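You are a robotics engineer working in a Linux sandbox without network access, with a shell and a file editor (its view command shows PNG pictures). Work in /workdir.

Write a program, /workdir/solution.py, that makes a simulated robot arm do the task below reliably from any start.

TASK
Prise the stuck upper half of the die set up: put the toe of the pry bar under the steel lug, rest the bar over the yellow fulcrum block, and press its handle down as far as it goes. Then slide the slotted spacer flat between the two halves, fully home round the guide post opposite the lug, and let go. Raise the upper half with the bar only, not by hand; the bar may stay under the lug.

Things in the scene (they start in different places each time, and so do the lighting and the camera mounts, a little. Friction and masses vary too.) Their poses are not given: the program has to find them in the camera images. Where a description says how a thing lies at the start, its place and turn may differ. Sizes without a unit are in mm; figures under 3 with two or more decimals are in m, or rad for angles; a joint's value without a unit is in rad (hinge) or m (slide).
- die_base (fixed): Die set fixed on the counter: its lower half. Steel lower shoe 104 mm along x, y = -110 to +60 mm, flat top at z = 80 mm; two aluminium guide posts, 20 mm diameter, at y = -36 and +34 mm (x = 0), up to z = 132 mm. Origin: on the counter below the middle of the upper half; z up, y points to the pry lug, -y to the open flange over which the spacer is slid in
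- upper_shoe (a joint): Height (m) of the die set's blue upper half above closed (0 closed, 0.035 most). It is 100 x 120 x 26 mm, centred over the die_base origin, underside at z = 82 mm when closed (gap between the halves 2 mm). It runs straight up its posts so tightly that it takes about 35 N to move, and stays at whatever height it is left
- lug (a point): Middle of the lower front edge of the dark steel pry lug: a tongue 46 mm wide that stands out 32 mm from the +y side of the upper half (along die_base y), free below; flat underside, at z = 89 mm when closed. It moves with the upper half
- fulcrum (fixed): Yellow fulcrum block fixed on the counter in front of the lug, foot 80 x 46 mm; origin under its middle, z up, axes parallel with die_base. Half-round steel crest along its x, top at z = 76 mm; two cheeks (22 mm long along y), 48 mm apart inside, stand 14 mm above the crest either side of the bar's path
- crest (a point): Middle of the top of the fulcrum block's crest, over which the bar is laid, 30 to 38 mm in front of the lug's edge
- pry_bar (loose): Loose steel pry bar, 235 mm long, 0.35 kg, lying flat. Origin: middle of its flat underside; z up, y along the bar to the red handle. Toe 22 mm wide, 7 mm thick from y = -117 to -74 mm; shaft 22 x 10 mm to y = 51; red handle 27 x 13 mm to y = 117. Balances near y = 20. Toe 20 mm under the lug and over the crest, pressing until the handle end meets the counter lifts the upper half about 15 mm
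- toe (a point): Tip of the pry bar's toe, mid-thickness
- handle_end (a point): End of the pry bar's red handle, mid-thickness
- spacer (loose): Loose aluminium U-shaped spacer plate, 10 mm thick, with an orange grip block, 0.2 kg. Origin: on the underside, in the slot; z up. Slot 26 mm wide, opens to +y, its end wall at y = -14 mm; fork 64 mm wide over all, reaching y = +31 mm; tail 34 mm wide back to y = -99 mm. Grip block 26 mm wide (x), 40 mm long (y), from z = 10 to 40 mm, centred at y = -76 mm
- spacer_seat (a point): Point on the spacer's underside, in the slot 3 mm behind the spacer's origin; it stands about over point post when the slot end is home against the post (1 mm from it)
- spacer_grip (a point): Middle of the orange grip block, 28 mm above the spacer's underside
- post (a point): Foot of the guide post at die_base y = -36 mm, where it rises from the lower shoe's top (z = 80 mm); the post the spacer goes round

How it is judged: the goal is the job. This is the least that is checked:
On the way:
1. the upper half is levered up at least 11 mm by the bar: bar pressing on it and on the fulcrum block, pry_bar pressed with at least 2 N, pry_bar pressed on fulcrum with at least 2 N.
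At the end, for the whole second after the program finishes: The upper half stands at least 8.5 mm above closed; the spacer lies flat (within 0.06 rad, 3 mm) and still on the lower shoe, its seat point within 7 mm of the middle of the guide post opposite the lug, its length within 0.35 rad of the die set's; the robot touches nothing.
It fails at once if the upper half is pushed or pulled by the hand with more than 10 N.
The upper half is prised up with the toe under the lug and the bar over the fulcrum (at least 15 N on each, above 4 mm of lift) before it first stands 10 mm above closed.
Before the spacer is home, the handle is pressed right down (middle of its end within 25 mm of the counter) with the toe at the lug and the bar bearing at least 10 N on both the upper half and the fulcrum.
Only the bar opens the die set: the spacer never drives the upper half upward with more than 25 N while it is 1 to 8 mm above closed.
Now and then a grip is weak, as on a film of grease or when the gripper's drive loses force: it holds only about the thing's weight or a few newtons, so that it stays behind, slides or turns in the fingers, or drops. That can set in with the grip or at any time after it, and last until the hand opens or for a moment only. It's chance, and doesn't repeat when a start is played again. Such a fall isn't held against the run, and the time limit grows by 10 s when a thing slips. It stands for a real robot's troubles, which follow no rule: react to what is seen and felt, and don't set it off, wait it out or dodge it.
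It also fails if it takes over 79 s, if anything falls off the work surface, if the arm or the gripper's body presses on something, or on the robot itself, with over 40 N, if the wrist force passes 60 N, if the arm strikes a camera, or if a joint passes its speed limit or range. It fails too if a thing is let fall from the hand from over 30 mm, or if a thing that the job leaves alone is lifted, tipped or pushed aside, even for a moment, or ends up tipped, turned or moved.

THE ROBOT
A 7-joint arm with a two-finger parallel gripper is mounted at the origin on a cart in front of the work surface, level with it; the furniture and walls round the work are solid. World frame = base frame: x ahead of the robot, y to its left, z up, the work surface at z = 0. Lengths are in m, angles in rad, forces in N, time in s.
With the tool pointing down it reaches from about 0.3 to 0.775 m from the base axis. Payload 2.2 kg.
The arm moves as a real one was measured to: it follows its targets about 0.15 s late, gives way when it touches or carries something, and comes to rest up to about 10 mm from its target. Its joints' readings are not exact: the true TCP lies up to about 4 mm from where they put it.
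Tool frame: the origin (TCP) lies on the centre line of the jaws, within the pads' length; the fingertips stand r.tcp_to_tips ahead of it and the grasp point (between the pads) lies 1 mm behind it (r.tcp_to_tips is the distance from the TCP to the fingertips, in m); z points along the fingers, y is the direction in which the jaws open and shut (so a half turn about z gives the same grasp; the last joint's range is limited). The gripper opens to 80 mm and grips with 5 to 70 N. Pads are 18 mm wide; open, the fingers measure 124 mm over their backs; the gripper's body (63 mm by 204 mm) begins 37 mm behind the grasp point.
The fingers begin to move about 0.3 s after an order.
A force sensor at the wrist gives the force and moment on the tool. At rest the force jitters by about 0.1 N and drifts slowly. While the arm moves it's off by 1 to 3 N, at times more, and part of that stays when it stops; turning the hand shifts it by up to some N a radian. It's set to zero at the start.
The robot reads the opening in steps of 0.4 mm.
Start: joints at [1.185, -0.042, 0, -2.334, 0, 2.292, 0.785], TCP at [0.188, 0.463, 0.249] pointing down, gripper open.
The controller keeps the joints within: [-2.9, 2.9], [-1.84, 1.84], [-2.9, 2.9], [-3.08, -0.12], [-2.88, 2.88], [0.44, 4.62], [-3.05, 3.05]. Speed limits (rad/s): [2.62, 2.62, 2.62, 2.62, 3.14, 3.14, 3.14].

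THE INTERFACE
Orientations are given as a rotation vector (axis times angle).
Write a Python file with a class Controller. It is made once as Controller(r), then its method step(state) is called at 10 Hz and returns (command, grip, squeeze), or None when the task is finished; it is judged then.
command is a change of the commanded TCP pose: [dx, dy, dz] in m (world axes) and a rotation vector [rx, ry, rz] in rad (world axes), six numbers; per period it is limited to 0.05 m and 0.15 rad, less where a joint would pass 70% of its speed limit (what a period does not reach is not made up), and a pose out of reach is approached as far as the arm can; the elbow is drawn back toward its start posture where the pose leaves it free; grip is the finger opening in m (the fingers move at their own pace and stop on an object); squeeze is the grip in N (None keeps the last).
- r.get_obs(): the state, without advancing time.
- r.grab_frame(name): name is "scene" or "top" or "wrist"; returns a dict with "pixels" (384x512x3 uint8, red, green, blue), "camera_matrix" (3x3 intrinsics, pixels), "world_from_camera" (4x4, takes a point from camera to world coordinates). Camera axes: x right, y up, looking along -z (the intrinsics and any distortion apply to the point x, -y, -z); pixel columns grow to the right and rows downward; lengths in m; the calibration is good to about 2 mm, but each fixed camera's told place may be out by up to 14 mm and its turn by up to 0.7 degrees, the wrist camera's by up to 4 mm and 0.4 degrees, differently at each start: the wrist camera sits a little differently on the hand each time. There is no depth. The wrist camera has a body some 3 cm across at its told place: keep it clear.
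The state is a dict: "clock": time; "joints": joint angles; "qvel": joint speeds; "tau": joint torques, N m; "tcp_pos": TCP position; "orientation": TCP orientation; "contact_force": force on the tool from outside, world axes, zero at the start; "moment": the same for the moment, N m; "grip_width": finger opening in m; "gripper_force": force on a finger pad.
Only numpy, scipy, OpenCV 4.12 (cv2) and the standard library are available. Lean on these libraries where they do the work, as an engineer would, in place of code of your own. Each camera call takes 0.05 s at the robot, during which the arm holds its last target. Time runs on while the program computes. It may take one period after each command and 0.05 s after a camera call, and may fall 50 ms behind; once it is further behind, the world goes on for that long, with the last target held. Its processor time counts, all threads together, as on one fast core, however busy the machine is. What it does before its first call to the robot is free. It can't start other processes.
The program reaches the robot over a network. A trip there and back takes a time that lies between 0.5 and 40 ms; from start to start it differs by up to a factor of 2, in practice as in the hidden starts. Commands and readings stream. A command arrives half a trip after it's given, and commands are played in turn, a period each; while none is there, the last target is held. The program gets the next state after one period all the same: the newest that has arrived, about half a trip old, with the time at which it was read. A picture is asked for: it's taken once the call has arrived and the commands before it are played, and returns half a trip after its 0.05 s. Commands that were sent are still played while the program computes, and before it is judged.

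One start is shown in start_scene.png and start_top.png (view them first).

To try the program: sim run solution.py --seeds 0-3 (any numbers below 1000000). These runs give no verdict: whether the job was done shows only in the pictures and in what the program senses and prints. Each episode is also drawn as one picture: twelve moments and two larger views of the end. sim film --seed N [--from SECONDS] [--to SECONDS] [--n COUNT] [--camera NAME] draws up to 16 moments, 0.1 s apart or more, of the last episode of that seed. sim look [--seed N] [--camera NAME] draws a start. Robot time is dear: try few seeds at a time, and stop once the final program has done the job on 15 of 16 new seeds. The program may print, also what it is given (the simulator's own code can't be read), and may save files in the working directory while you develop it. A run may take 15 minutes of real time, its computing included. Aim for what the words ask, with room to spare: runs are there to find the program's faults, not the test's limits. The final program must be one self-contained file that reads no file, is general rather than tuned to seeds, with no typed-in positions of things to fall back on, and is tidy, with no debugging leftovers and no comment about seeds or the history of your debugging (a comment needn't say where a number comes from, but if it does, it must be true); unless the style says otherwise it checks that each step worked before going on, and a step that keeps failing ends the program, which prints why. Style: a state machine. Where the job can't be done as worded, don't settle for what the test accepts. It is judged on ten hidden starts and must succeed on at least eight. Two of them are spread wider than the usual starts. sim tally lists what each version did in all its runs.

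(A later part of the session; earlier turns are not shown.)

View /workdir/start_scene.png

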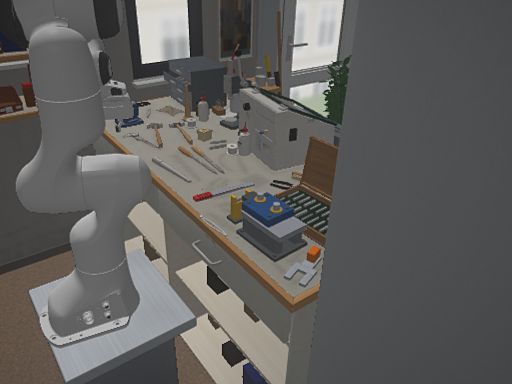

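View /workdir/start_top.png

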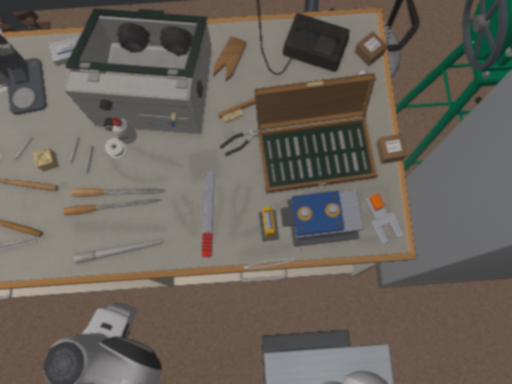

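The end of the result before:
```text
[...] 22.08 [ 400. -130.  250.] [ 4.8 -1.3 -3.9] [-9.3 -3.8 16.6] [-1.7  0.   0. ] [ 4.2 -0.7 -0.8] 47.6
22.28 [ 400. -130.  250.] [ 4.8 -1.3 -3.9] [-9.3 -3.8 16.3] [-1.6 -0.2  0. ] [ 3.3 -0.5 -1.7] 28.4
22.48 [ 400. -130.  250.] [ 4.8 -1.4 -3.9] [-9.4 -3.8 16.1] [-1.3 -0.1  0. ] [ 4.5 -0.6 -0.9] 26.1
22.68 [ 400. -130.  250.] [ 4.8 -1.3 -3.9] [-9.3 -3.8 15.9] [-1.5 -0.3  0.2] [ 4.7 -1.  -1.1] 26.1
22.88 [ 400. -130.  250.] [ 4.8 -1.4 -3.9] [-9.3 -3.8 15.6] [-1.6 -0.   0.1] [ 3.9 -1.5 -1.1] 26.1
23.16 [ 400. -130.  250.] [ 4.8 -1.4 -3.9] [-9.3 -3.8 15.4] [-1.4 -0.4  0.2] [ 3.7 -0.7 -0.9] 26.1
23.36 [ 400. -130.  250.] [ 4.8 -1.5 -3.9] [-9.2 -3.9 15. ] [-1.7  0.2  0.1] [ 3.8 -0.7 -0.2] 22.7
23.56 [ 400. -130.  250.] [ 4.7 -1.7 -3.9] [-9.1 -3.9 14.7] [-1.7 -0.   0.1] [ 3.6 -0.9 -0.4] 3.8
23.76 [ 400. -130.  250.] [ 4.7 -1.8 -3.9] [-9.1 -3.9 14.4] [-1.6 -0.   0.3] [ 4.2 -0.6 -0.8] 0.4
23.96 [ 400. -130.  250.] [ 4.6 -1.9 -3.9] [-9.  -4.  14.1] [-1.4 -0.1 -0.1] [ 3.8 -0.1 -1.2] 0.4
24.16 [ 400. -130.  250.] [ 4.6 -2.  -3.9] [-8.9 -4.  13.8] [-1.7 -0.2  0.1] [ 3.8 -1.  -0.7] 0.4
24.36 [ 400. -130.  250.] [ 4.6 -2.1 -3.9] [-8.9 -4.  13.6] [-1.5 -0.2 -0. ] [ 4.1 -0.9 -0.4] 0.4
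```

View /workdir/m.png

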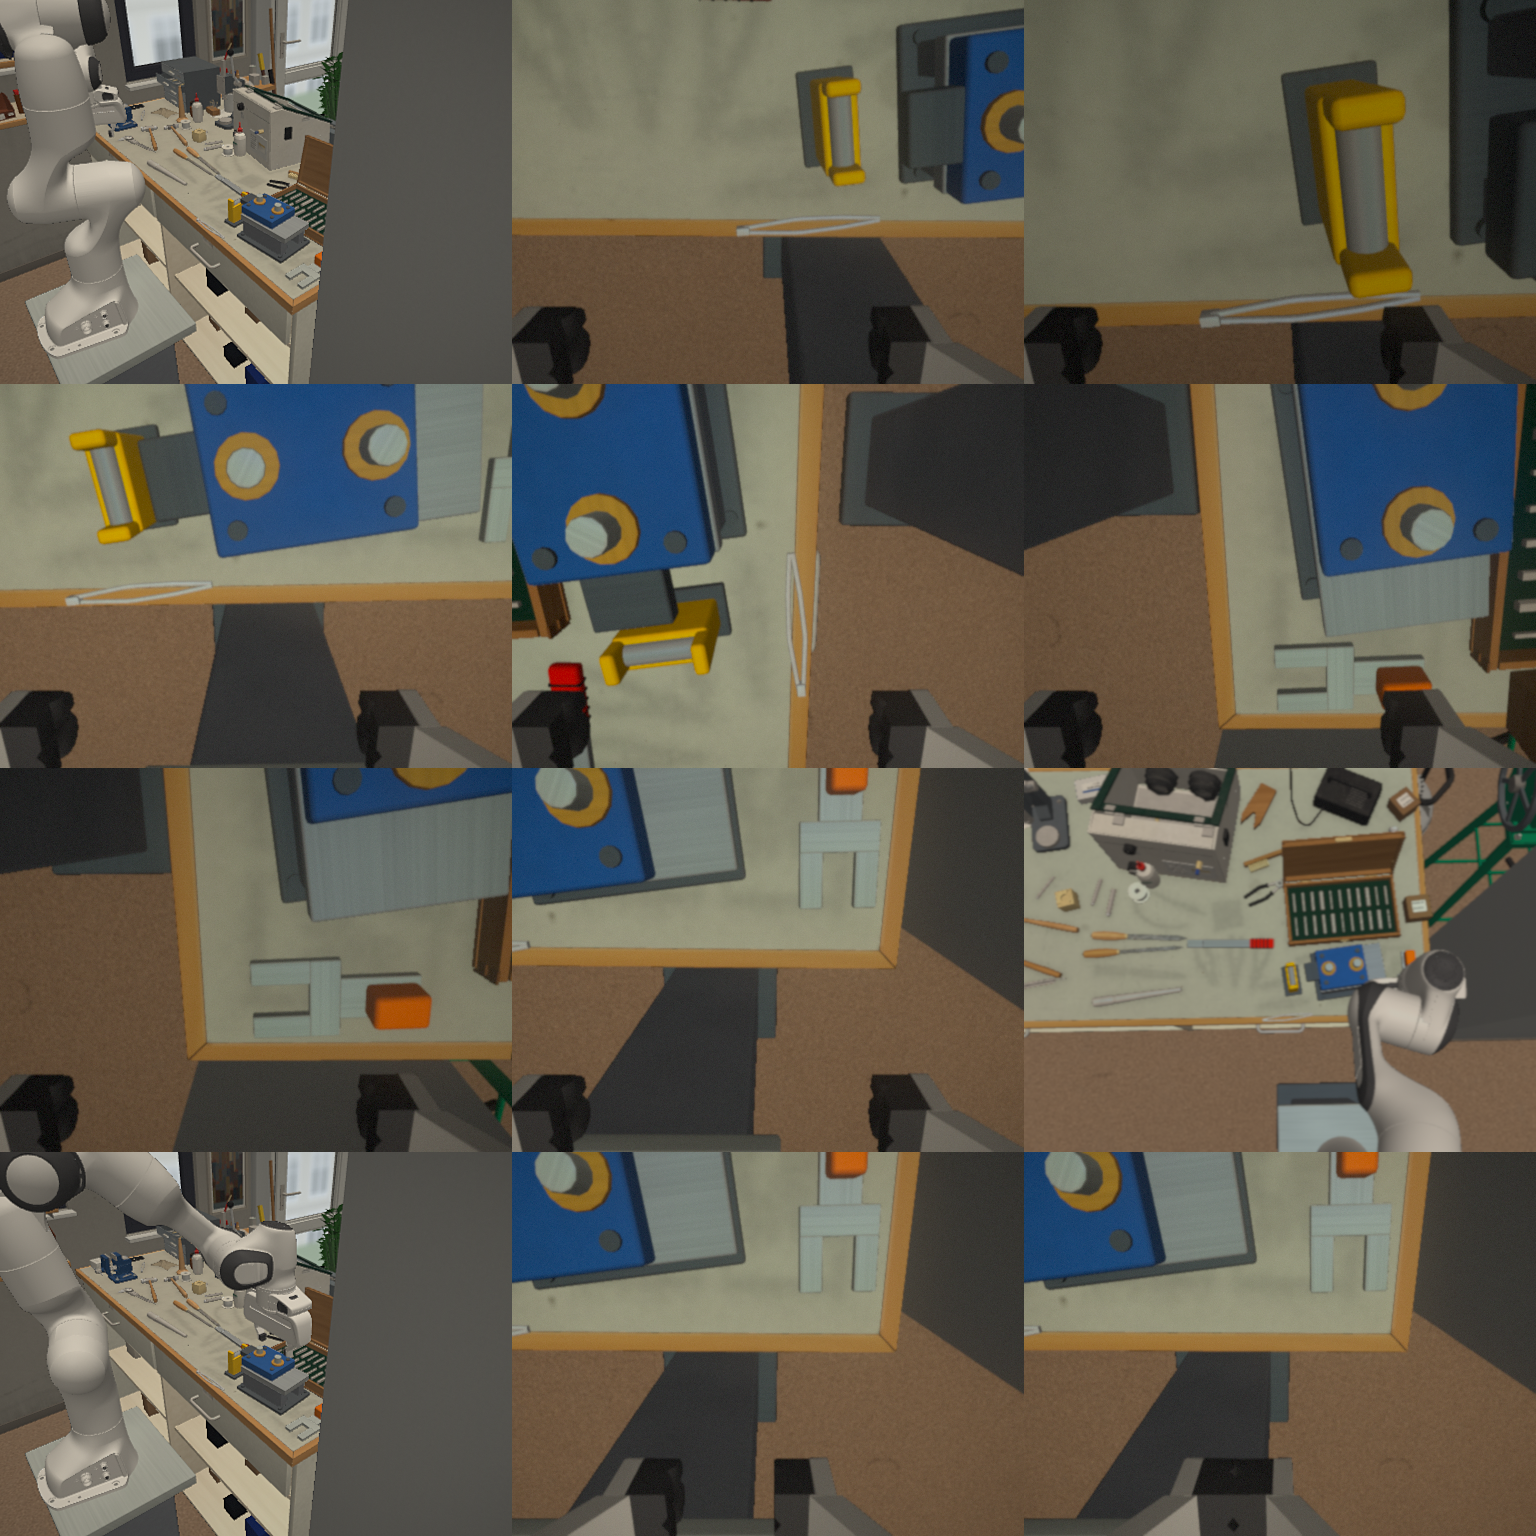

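```bash
cd /workdir; cat > u.py <<'E'
import pickle,cv2,numpy as np
np.set_printoptions(precision=4,suppress=True,linewidth=200)
def ray(f,u,v):
    K=f['camera_matrix'];T=f['world_from_camera']
    d=T[:3,:3]@np.array([(u-K[0,2])/K[0,0],-(v-K[1,2])/K[1,1],-1]); return T[:3,3],d
def onz(f,u,v,z):
    o,d=ray(f,u,v); return o+d*(z-o[2])/d[2]
def tri(*a):
    A=0;b=0
    for f,u,v in a:
        o,d=ray(f,u,v); d=d/np.linalg.norm(d); P=np.eye(3)-np.outer(d,d); A=A+P;b=b+P@o
    return np.linalg.solve(A,b)
E
python3 -c "
from u import *
from scipy.spatial.transform import Rotation as R
F,L=pickle.load(open('d/p1.pkl','rb'))
def vert(*a):
    A=0;b=0
    for f,u,v in a:
        o,d=ray(f,u,v);o=o[:2];d=d[:2]/np.linalg.norm(d[:2]);P=np.eye(2)-np.outer(d,d); A=A+P;b=b+P@o
    return np.linalg.solve(A,b)
print('near',vert((F[8],500,234),(F[7],178,375)), vert((F[8],500,234),(F[1],325,200)))
print('far',vert((F[7],500,370),(F[0],490,143)))
print('table corner',onz(F[8],383,198,0),onz(F[7],190,290,0),onz(F[0],410,251,0))
print('grip',onz(F[7],402,243,.04),onz(F[0],386,190,.04))
print('flange',onz(F[7],313,152,.08),onz(F[8],222,88,.08))
for f in F:
  if f['name']=='wrist':
    o=f['obs'];Rm=R.from_rotvec(o['orientation']).as_matrix();T=f['world_from_camera']
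    print(Rm.T@(T[:3,3]-o['tcp_pos']),R.from_matrix(Rm.T@T[:3,:3]).as_euler('xyz'),o['joints'])
cv2.imwrite('m.png',np.vstack([cv2.resize(F[0]['pixels'][20:280,80:440,::-1],None,fx=3.5,fy=3.5,interpolation=cv2.INTER_CUBIC),cv2.resize(F[1]['pixels'][100:320,120:360,::-1],None,fx=5.25,fy=5.25,interpolation=cv2.INTER_CUBIC)]))
"
```

View /workdir/m.png

```text
near [ 0.3458 -0.3437] [ 0.3404 -0.3524]
far [0.2792 0.1038]
table corner [ 0.3627 -0.2565  0.    ] [ 0.3603 -0.2613  0.    ] [ 0.3521 -0.2384  0.    ]
grip [ 0.5211 -0.1975  0.04  ] [ 0.509  -0.1758  0.04  ]
flange [ 0.4514 -0.1234  0.08  ] [ 0.4609 -0.1175  0.08  ]
[ 0.0689  0.0086 -0.085 ] [ 2.8185 -0.0008  1.5704] [ 0.5791 -0.1015 -0.1964 -2.3961 -0.0312  2.2922  1.1759]
[ 0.0689  0.0086 -0.085 ] [ 2.8187 -0.0002  1.5703] [ 0.4582  0.1708 -0.1104 -2.4759  0.0161  2.626   1.1291]
[ 0.0689  0.0086 -0.0849] [ 2.8185 -0.001   1.5706] [ 0.2047 -0.2602 -0.1296 -2.5803 -0.0417  2.3279  0.9083]
[ 0.0687  0.0086 -0.085 ] [ 2.8187 -0.0005  1.5701] [ 0.052  -0.2114  0.0933 -2.6     0.0134  2.3661  2.4737]
[ 0.0689  0.0086 -0.0849] [ 2.8194 -0.0006  1.5707] [ 0.037  -0.2114 -0.2249 -2.5995 -0.0714  2.3815 -0.9045]
[ 0.0689  0.0086 -0.0849] [ 2.8186 -0.0005  1.5704] [-0.166  -0.1174 -0.1749 -2.5622 -0.0444  2.4333 -1.0819]
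[ 0.0689  0.0086 -0.085 ] [ 2.8186 -0.0005  1.5703] [-0.3428 -0.2558  0.0316 -2.5809  0.0004  2.3317  0.4554]
[ 0.0689  0.0086 -0.085 ] [ 2.8186 -0.0005  1.5704] [-0.3428 -0.2558  0.0316 -2.5809  0.0004  2.3318  0.4573]
[ 0.0689  0.0085 -0.085 ] [ 2.8186 -0.0005  1.5704] [-0.3428 -0.2559  0.0294 -2.5809  0.0004  2.3318  0.4574]
```

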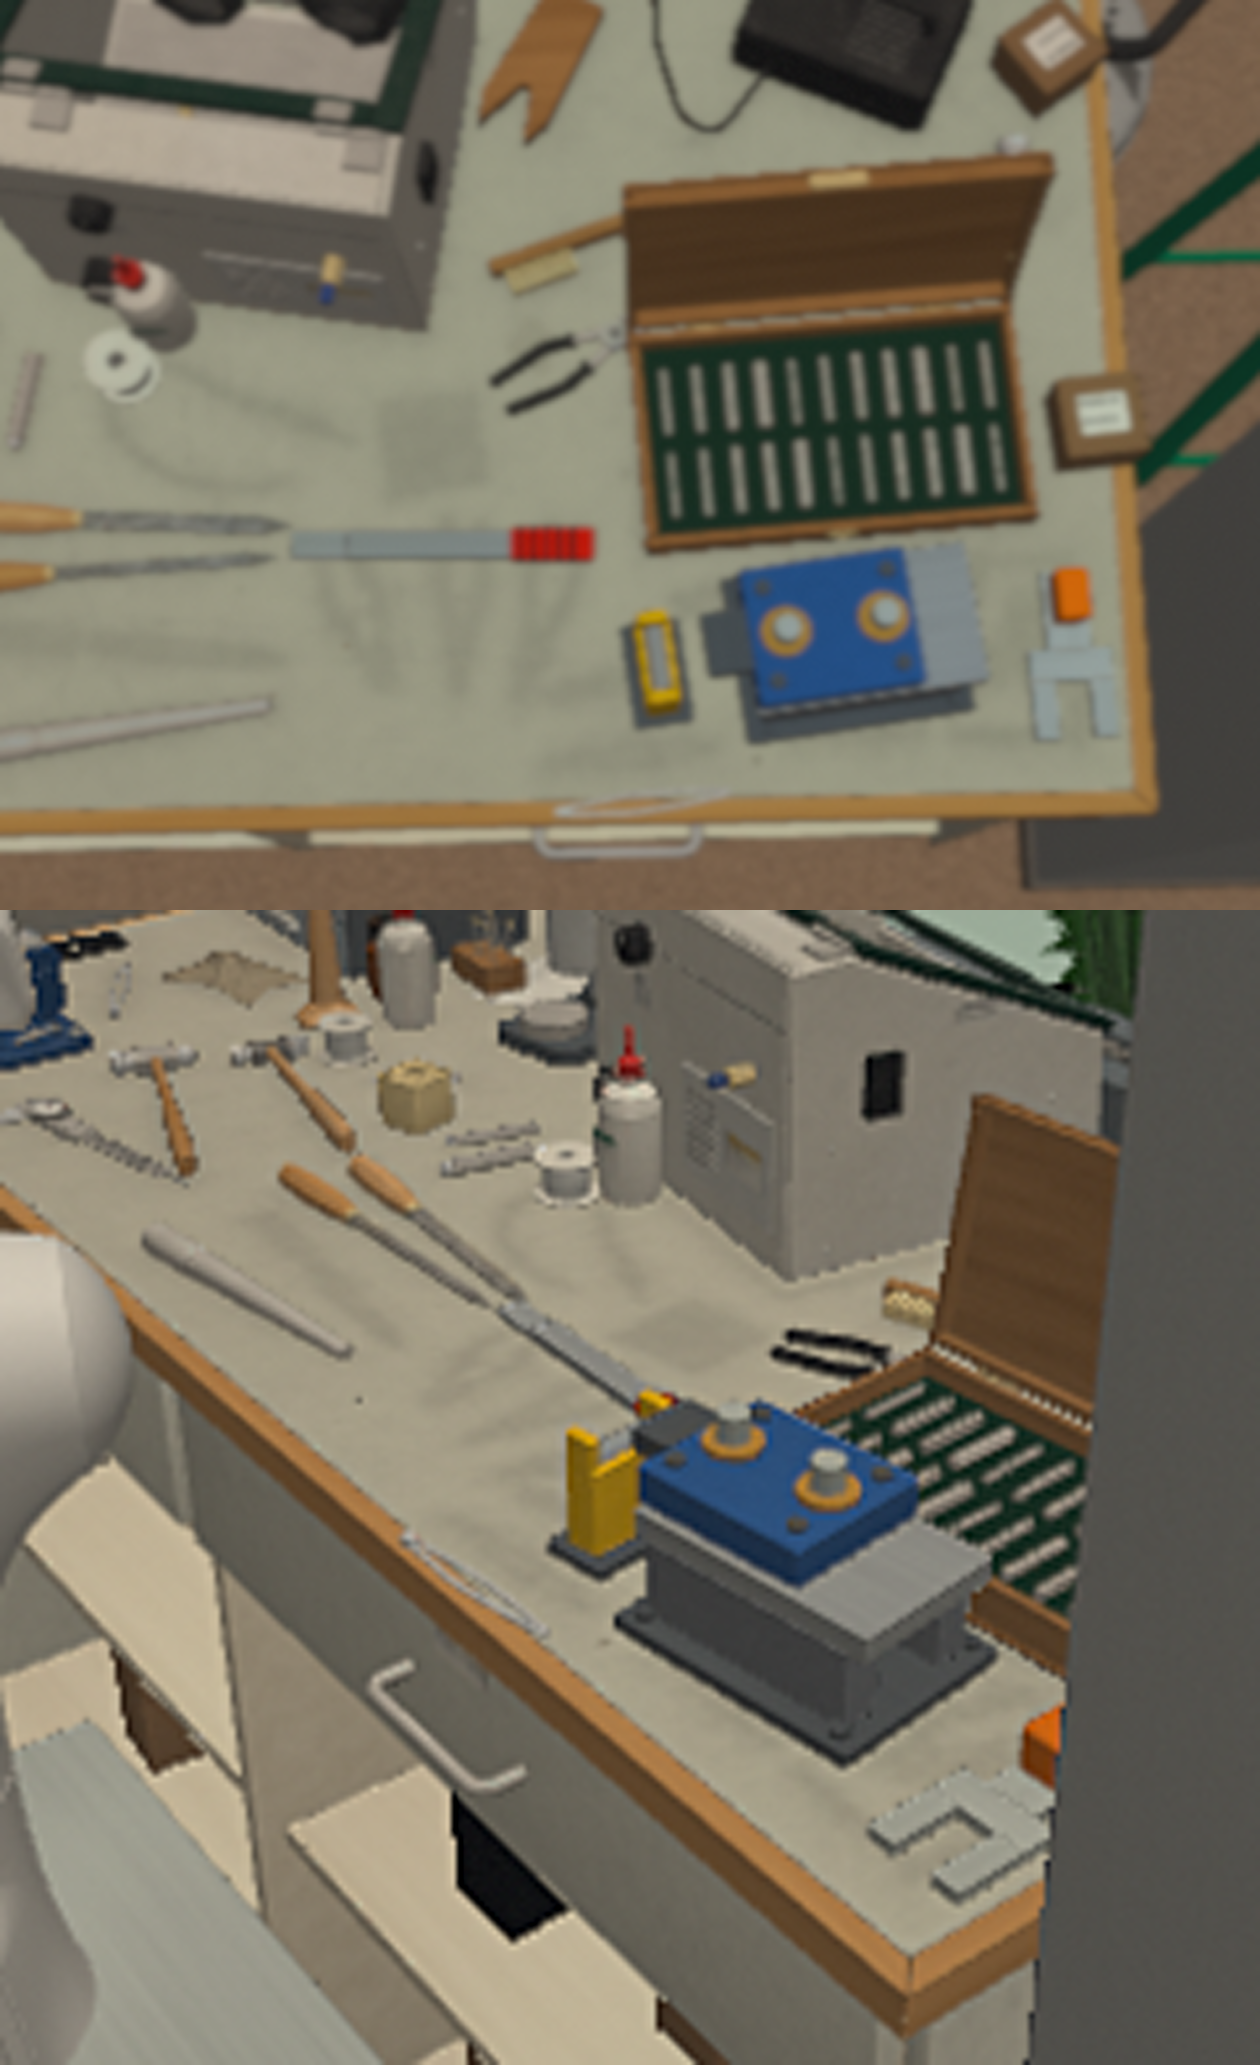

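```bash
cd /workdir; mkdir -p looks; for s in $(seq 0 47); do f=$(sim look --seed $s --camera top | sed 's/picture: //'); mv $f looks/top_$s.png; done; python3 -c "
import cv2,numpy as np
ims=[]
for s in range(48):
    i=cv2.imread(f'looks/top_{s}.png')[125:285,130:450].copy(); cv2.putText(i,str(s),(3,15),0,.5,(0,0,255),1); ims.append(i)
cv2.imwrite('m.png',np.vstack([np.hstack(ims[i:i+6]) for i in range(0,48,6)]))"
```

View /workdir/m.png

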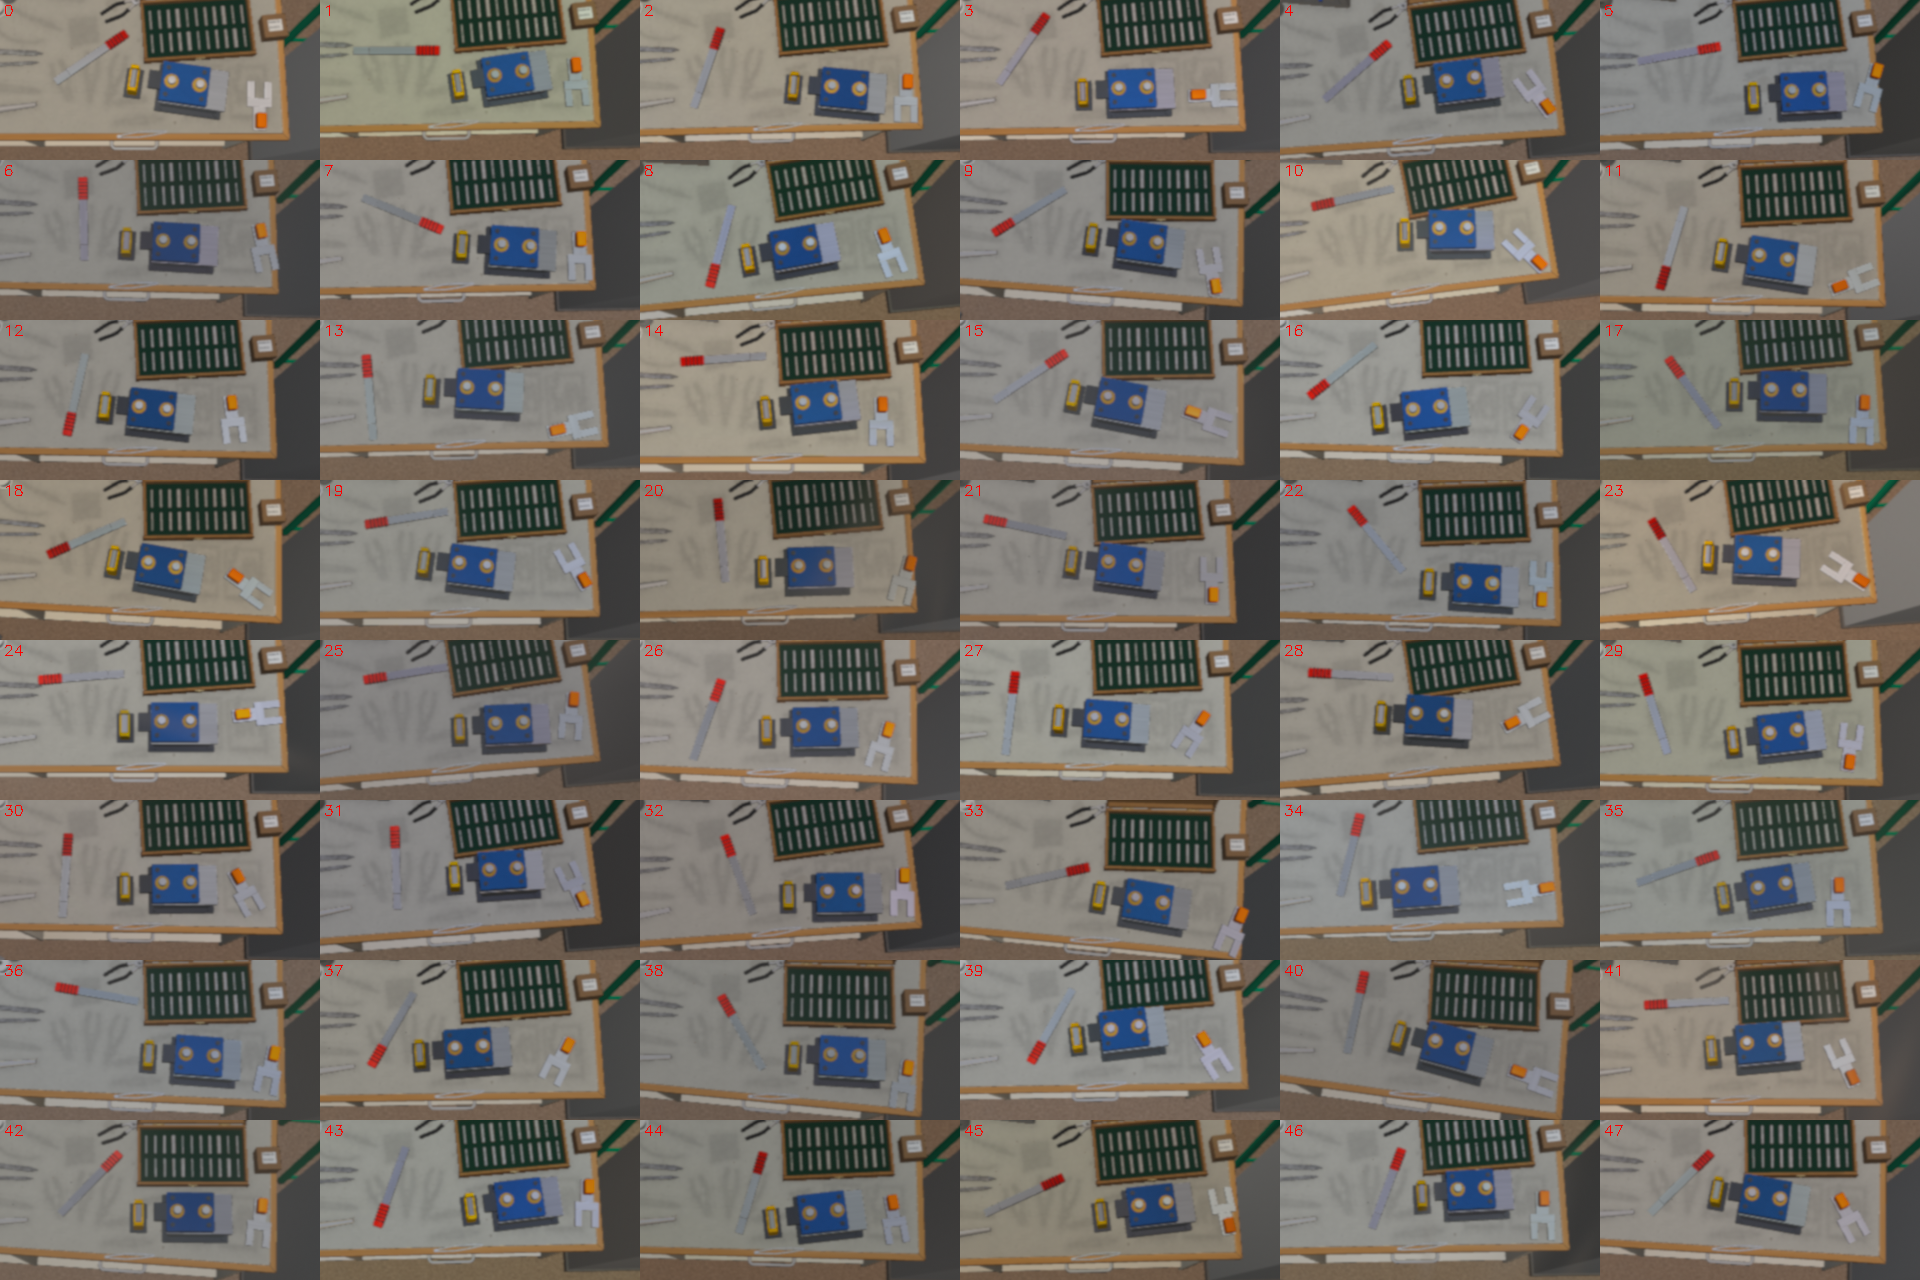

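```bash
cd /workdir; cat > t0.py <<'E'
from u import *
F,L=pickle.load(open('d/p1.pkl','rb'))
def h(f,u,v): 
    p=f['pixels'][v-1:v+2,u-1:u+2].mean((0,1)).astype(np.uint8); return p,cv2.cvtColor(p[None,None],cv2.COLOR_RGB2HSV)[0,0]
for n,f,u,v in [('blue',F[4],310,80),('blueside',F[8],132,100),('yel',F[4],95,54),('yelside',F[4],130,80),('bush',F[4],225,95),('orange',F[7],402,243),('orangeside',F[7],398,221),('edge',F[7],300,283),('red',F[5],55,293),('box',F[7],495,180),('tred',F[0],238,175),('tor',F[0],386,190),('tedge',F[0],300,251),('tyel',F[0],268,221),('tblue',F[0],318,200),('floor',F[7],60,250)]: print(n,*h(f,u,v))
cv2.imwrite('m.png',np.vstack([np.hstack([cv2.resize(F[i]['pixels'][:,:,::-1],None,fx=2,fy=2,interpolation=cv2.INTER_CUBIC) for i in p]) for p in ((3,4),(5,7))]))
E
python3 t0.py
```

View /workdir/m.png

```text
blue [ 34  75 125] [106 186 125]
blueside [23 40 64] [108 163  64]
yel [193 153   0] [ 24 255 193]
yelside [104  77   4] [ 22 245 104]
bush [154 118  51] [ 20 171 154]
orange [173  82   6] [ 14 246 173]
orangeside [81 45 23] [ 11 183  81]
edge [136  97  48] [ 17 165 136]
red [176   6   0] [  1 255 176]
box [52 38 23] [ 16 142  52]
tred [160  25  16] [  2 230 160]
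tor [206 102  10] [ 14 243 206]
tedge [159 119  64] [ 17 152 159]
tyel [126  97  10] [ 22 235 126]
tblue [ 34  77 131] [107 189 131]
floor [96 75 54] [ 15 112  96]
```

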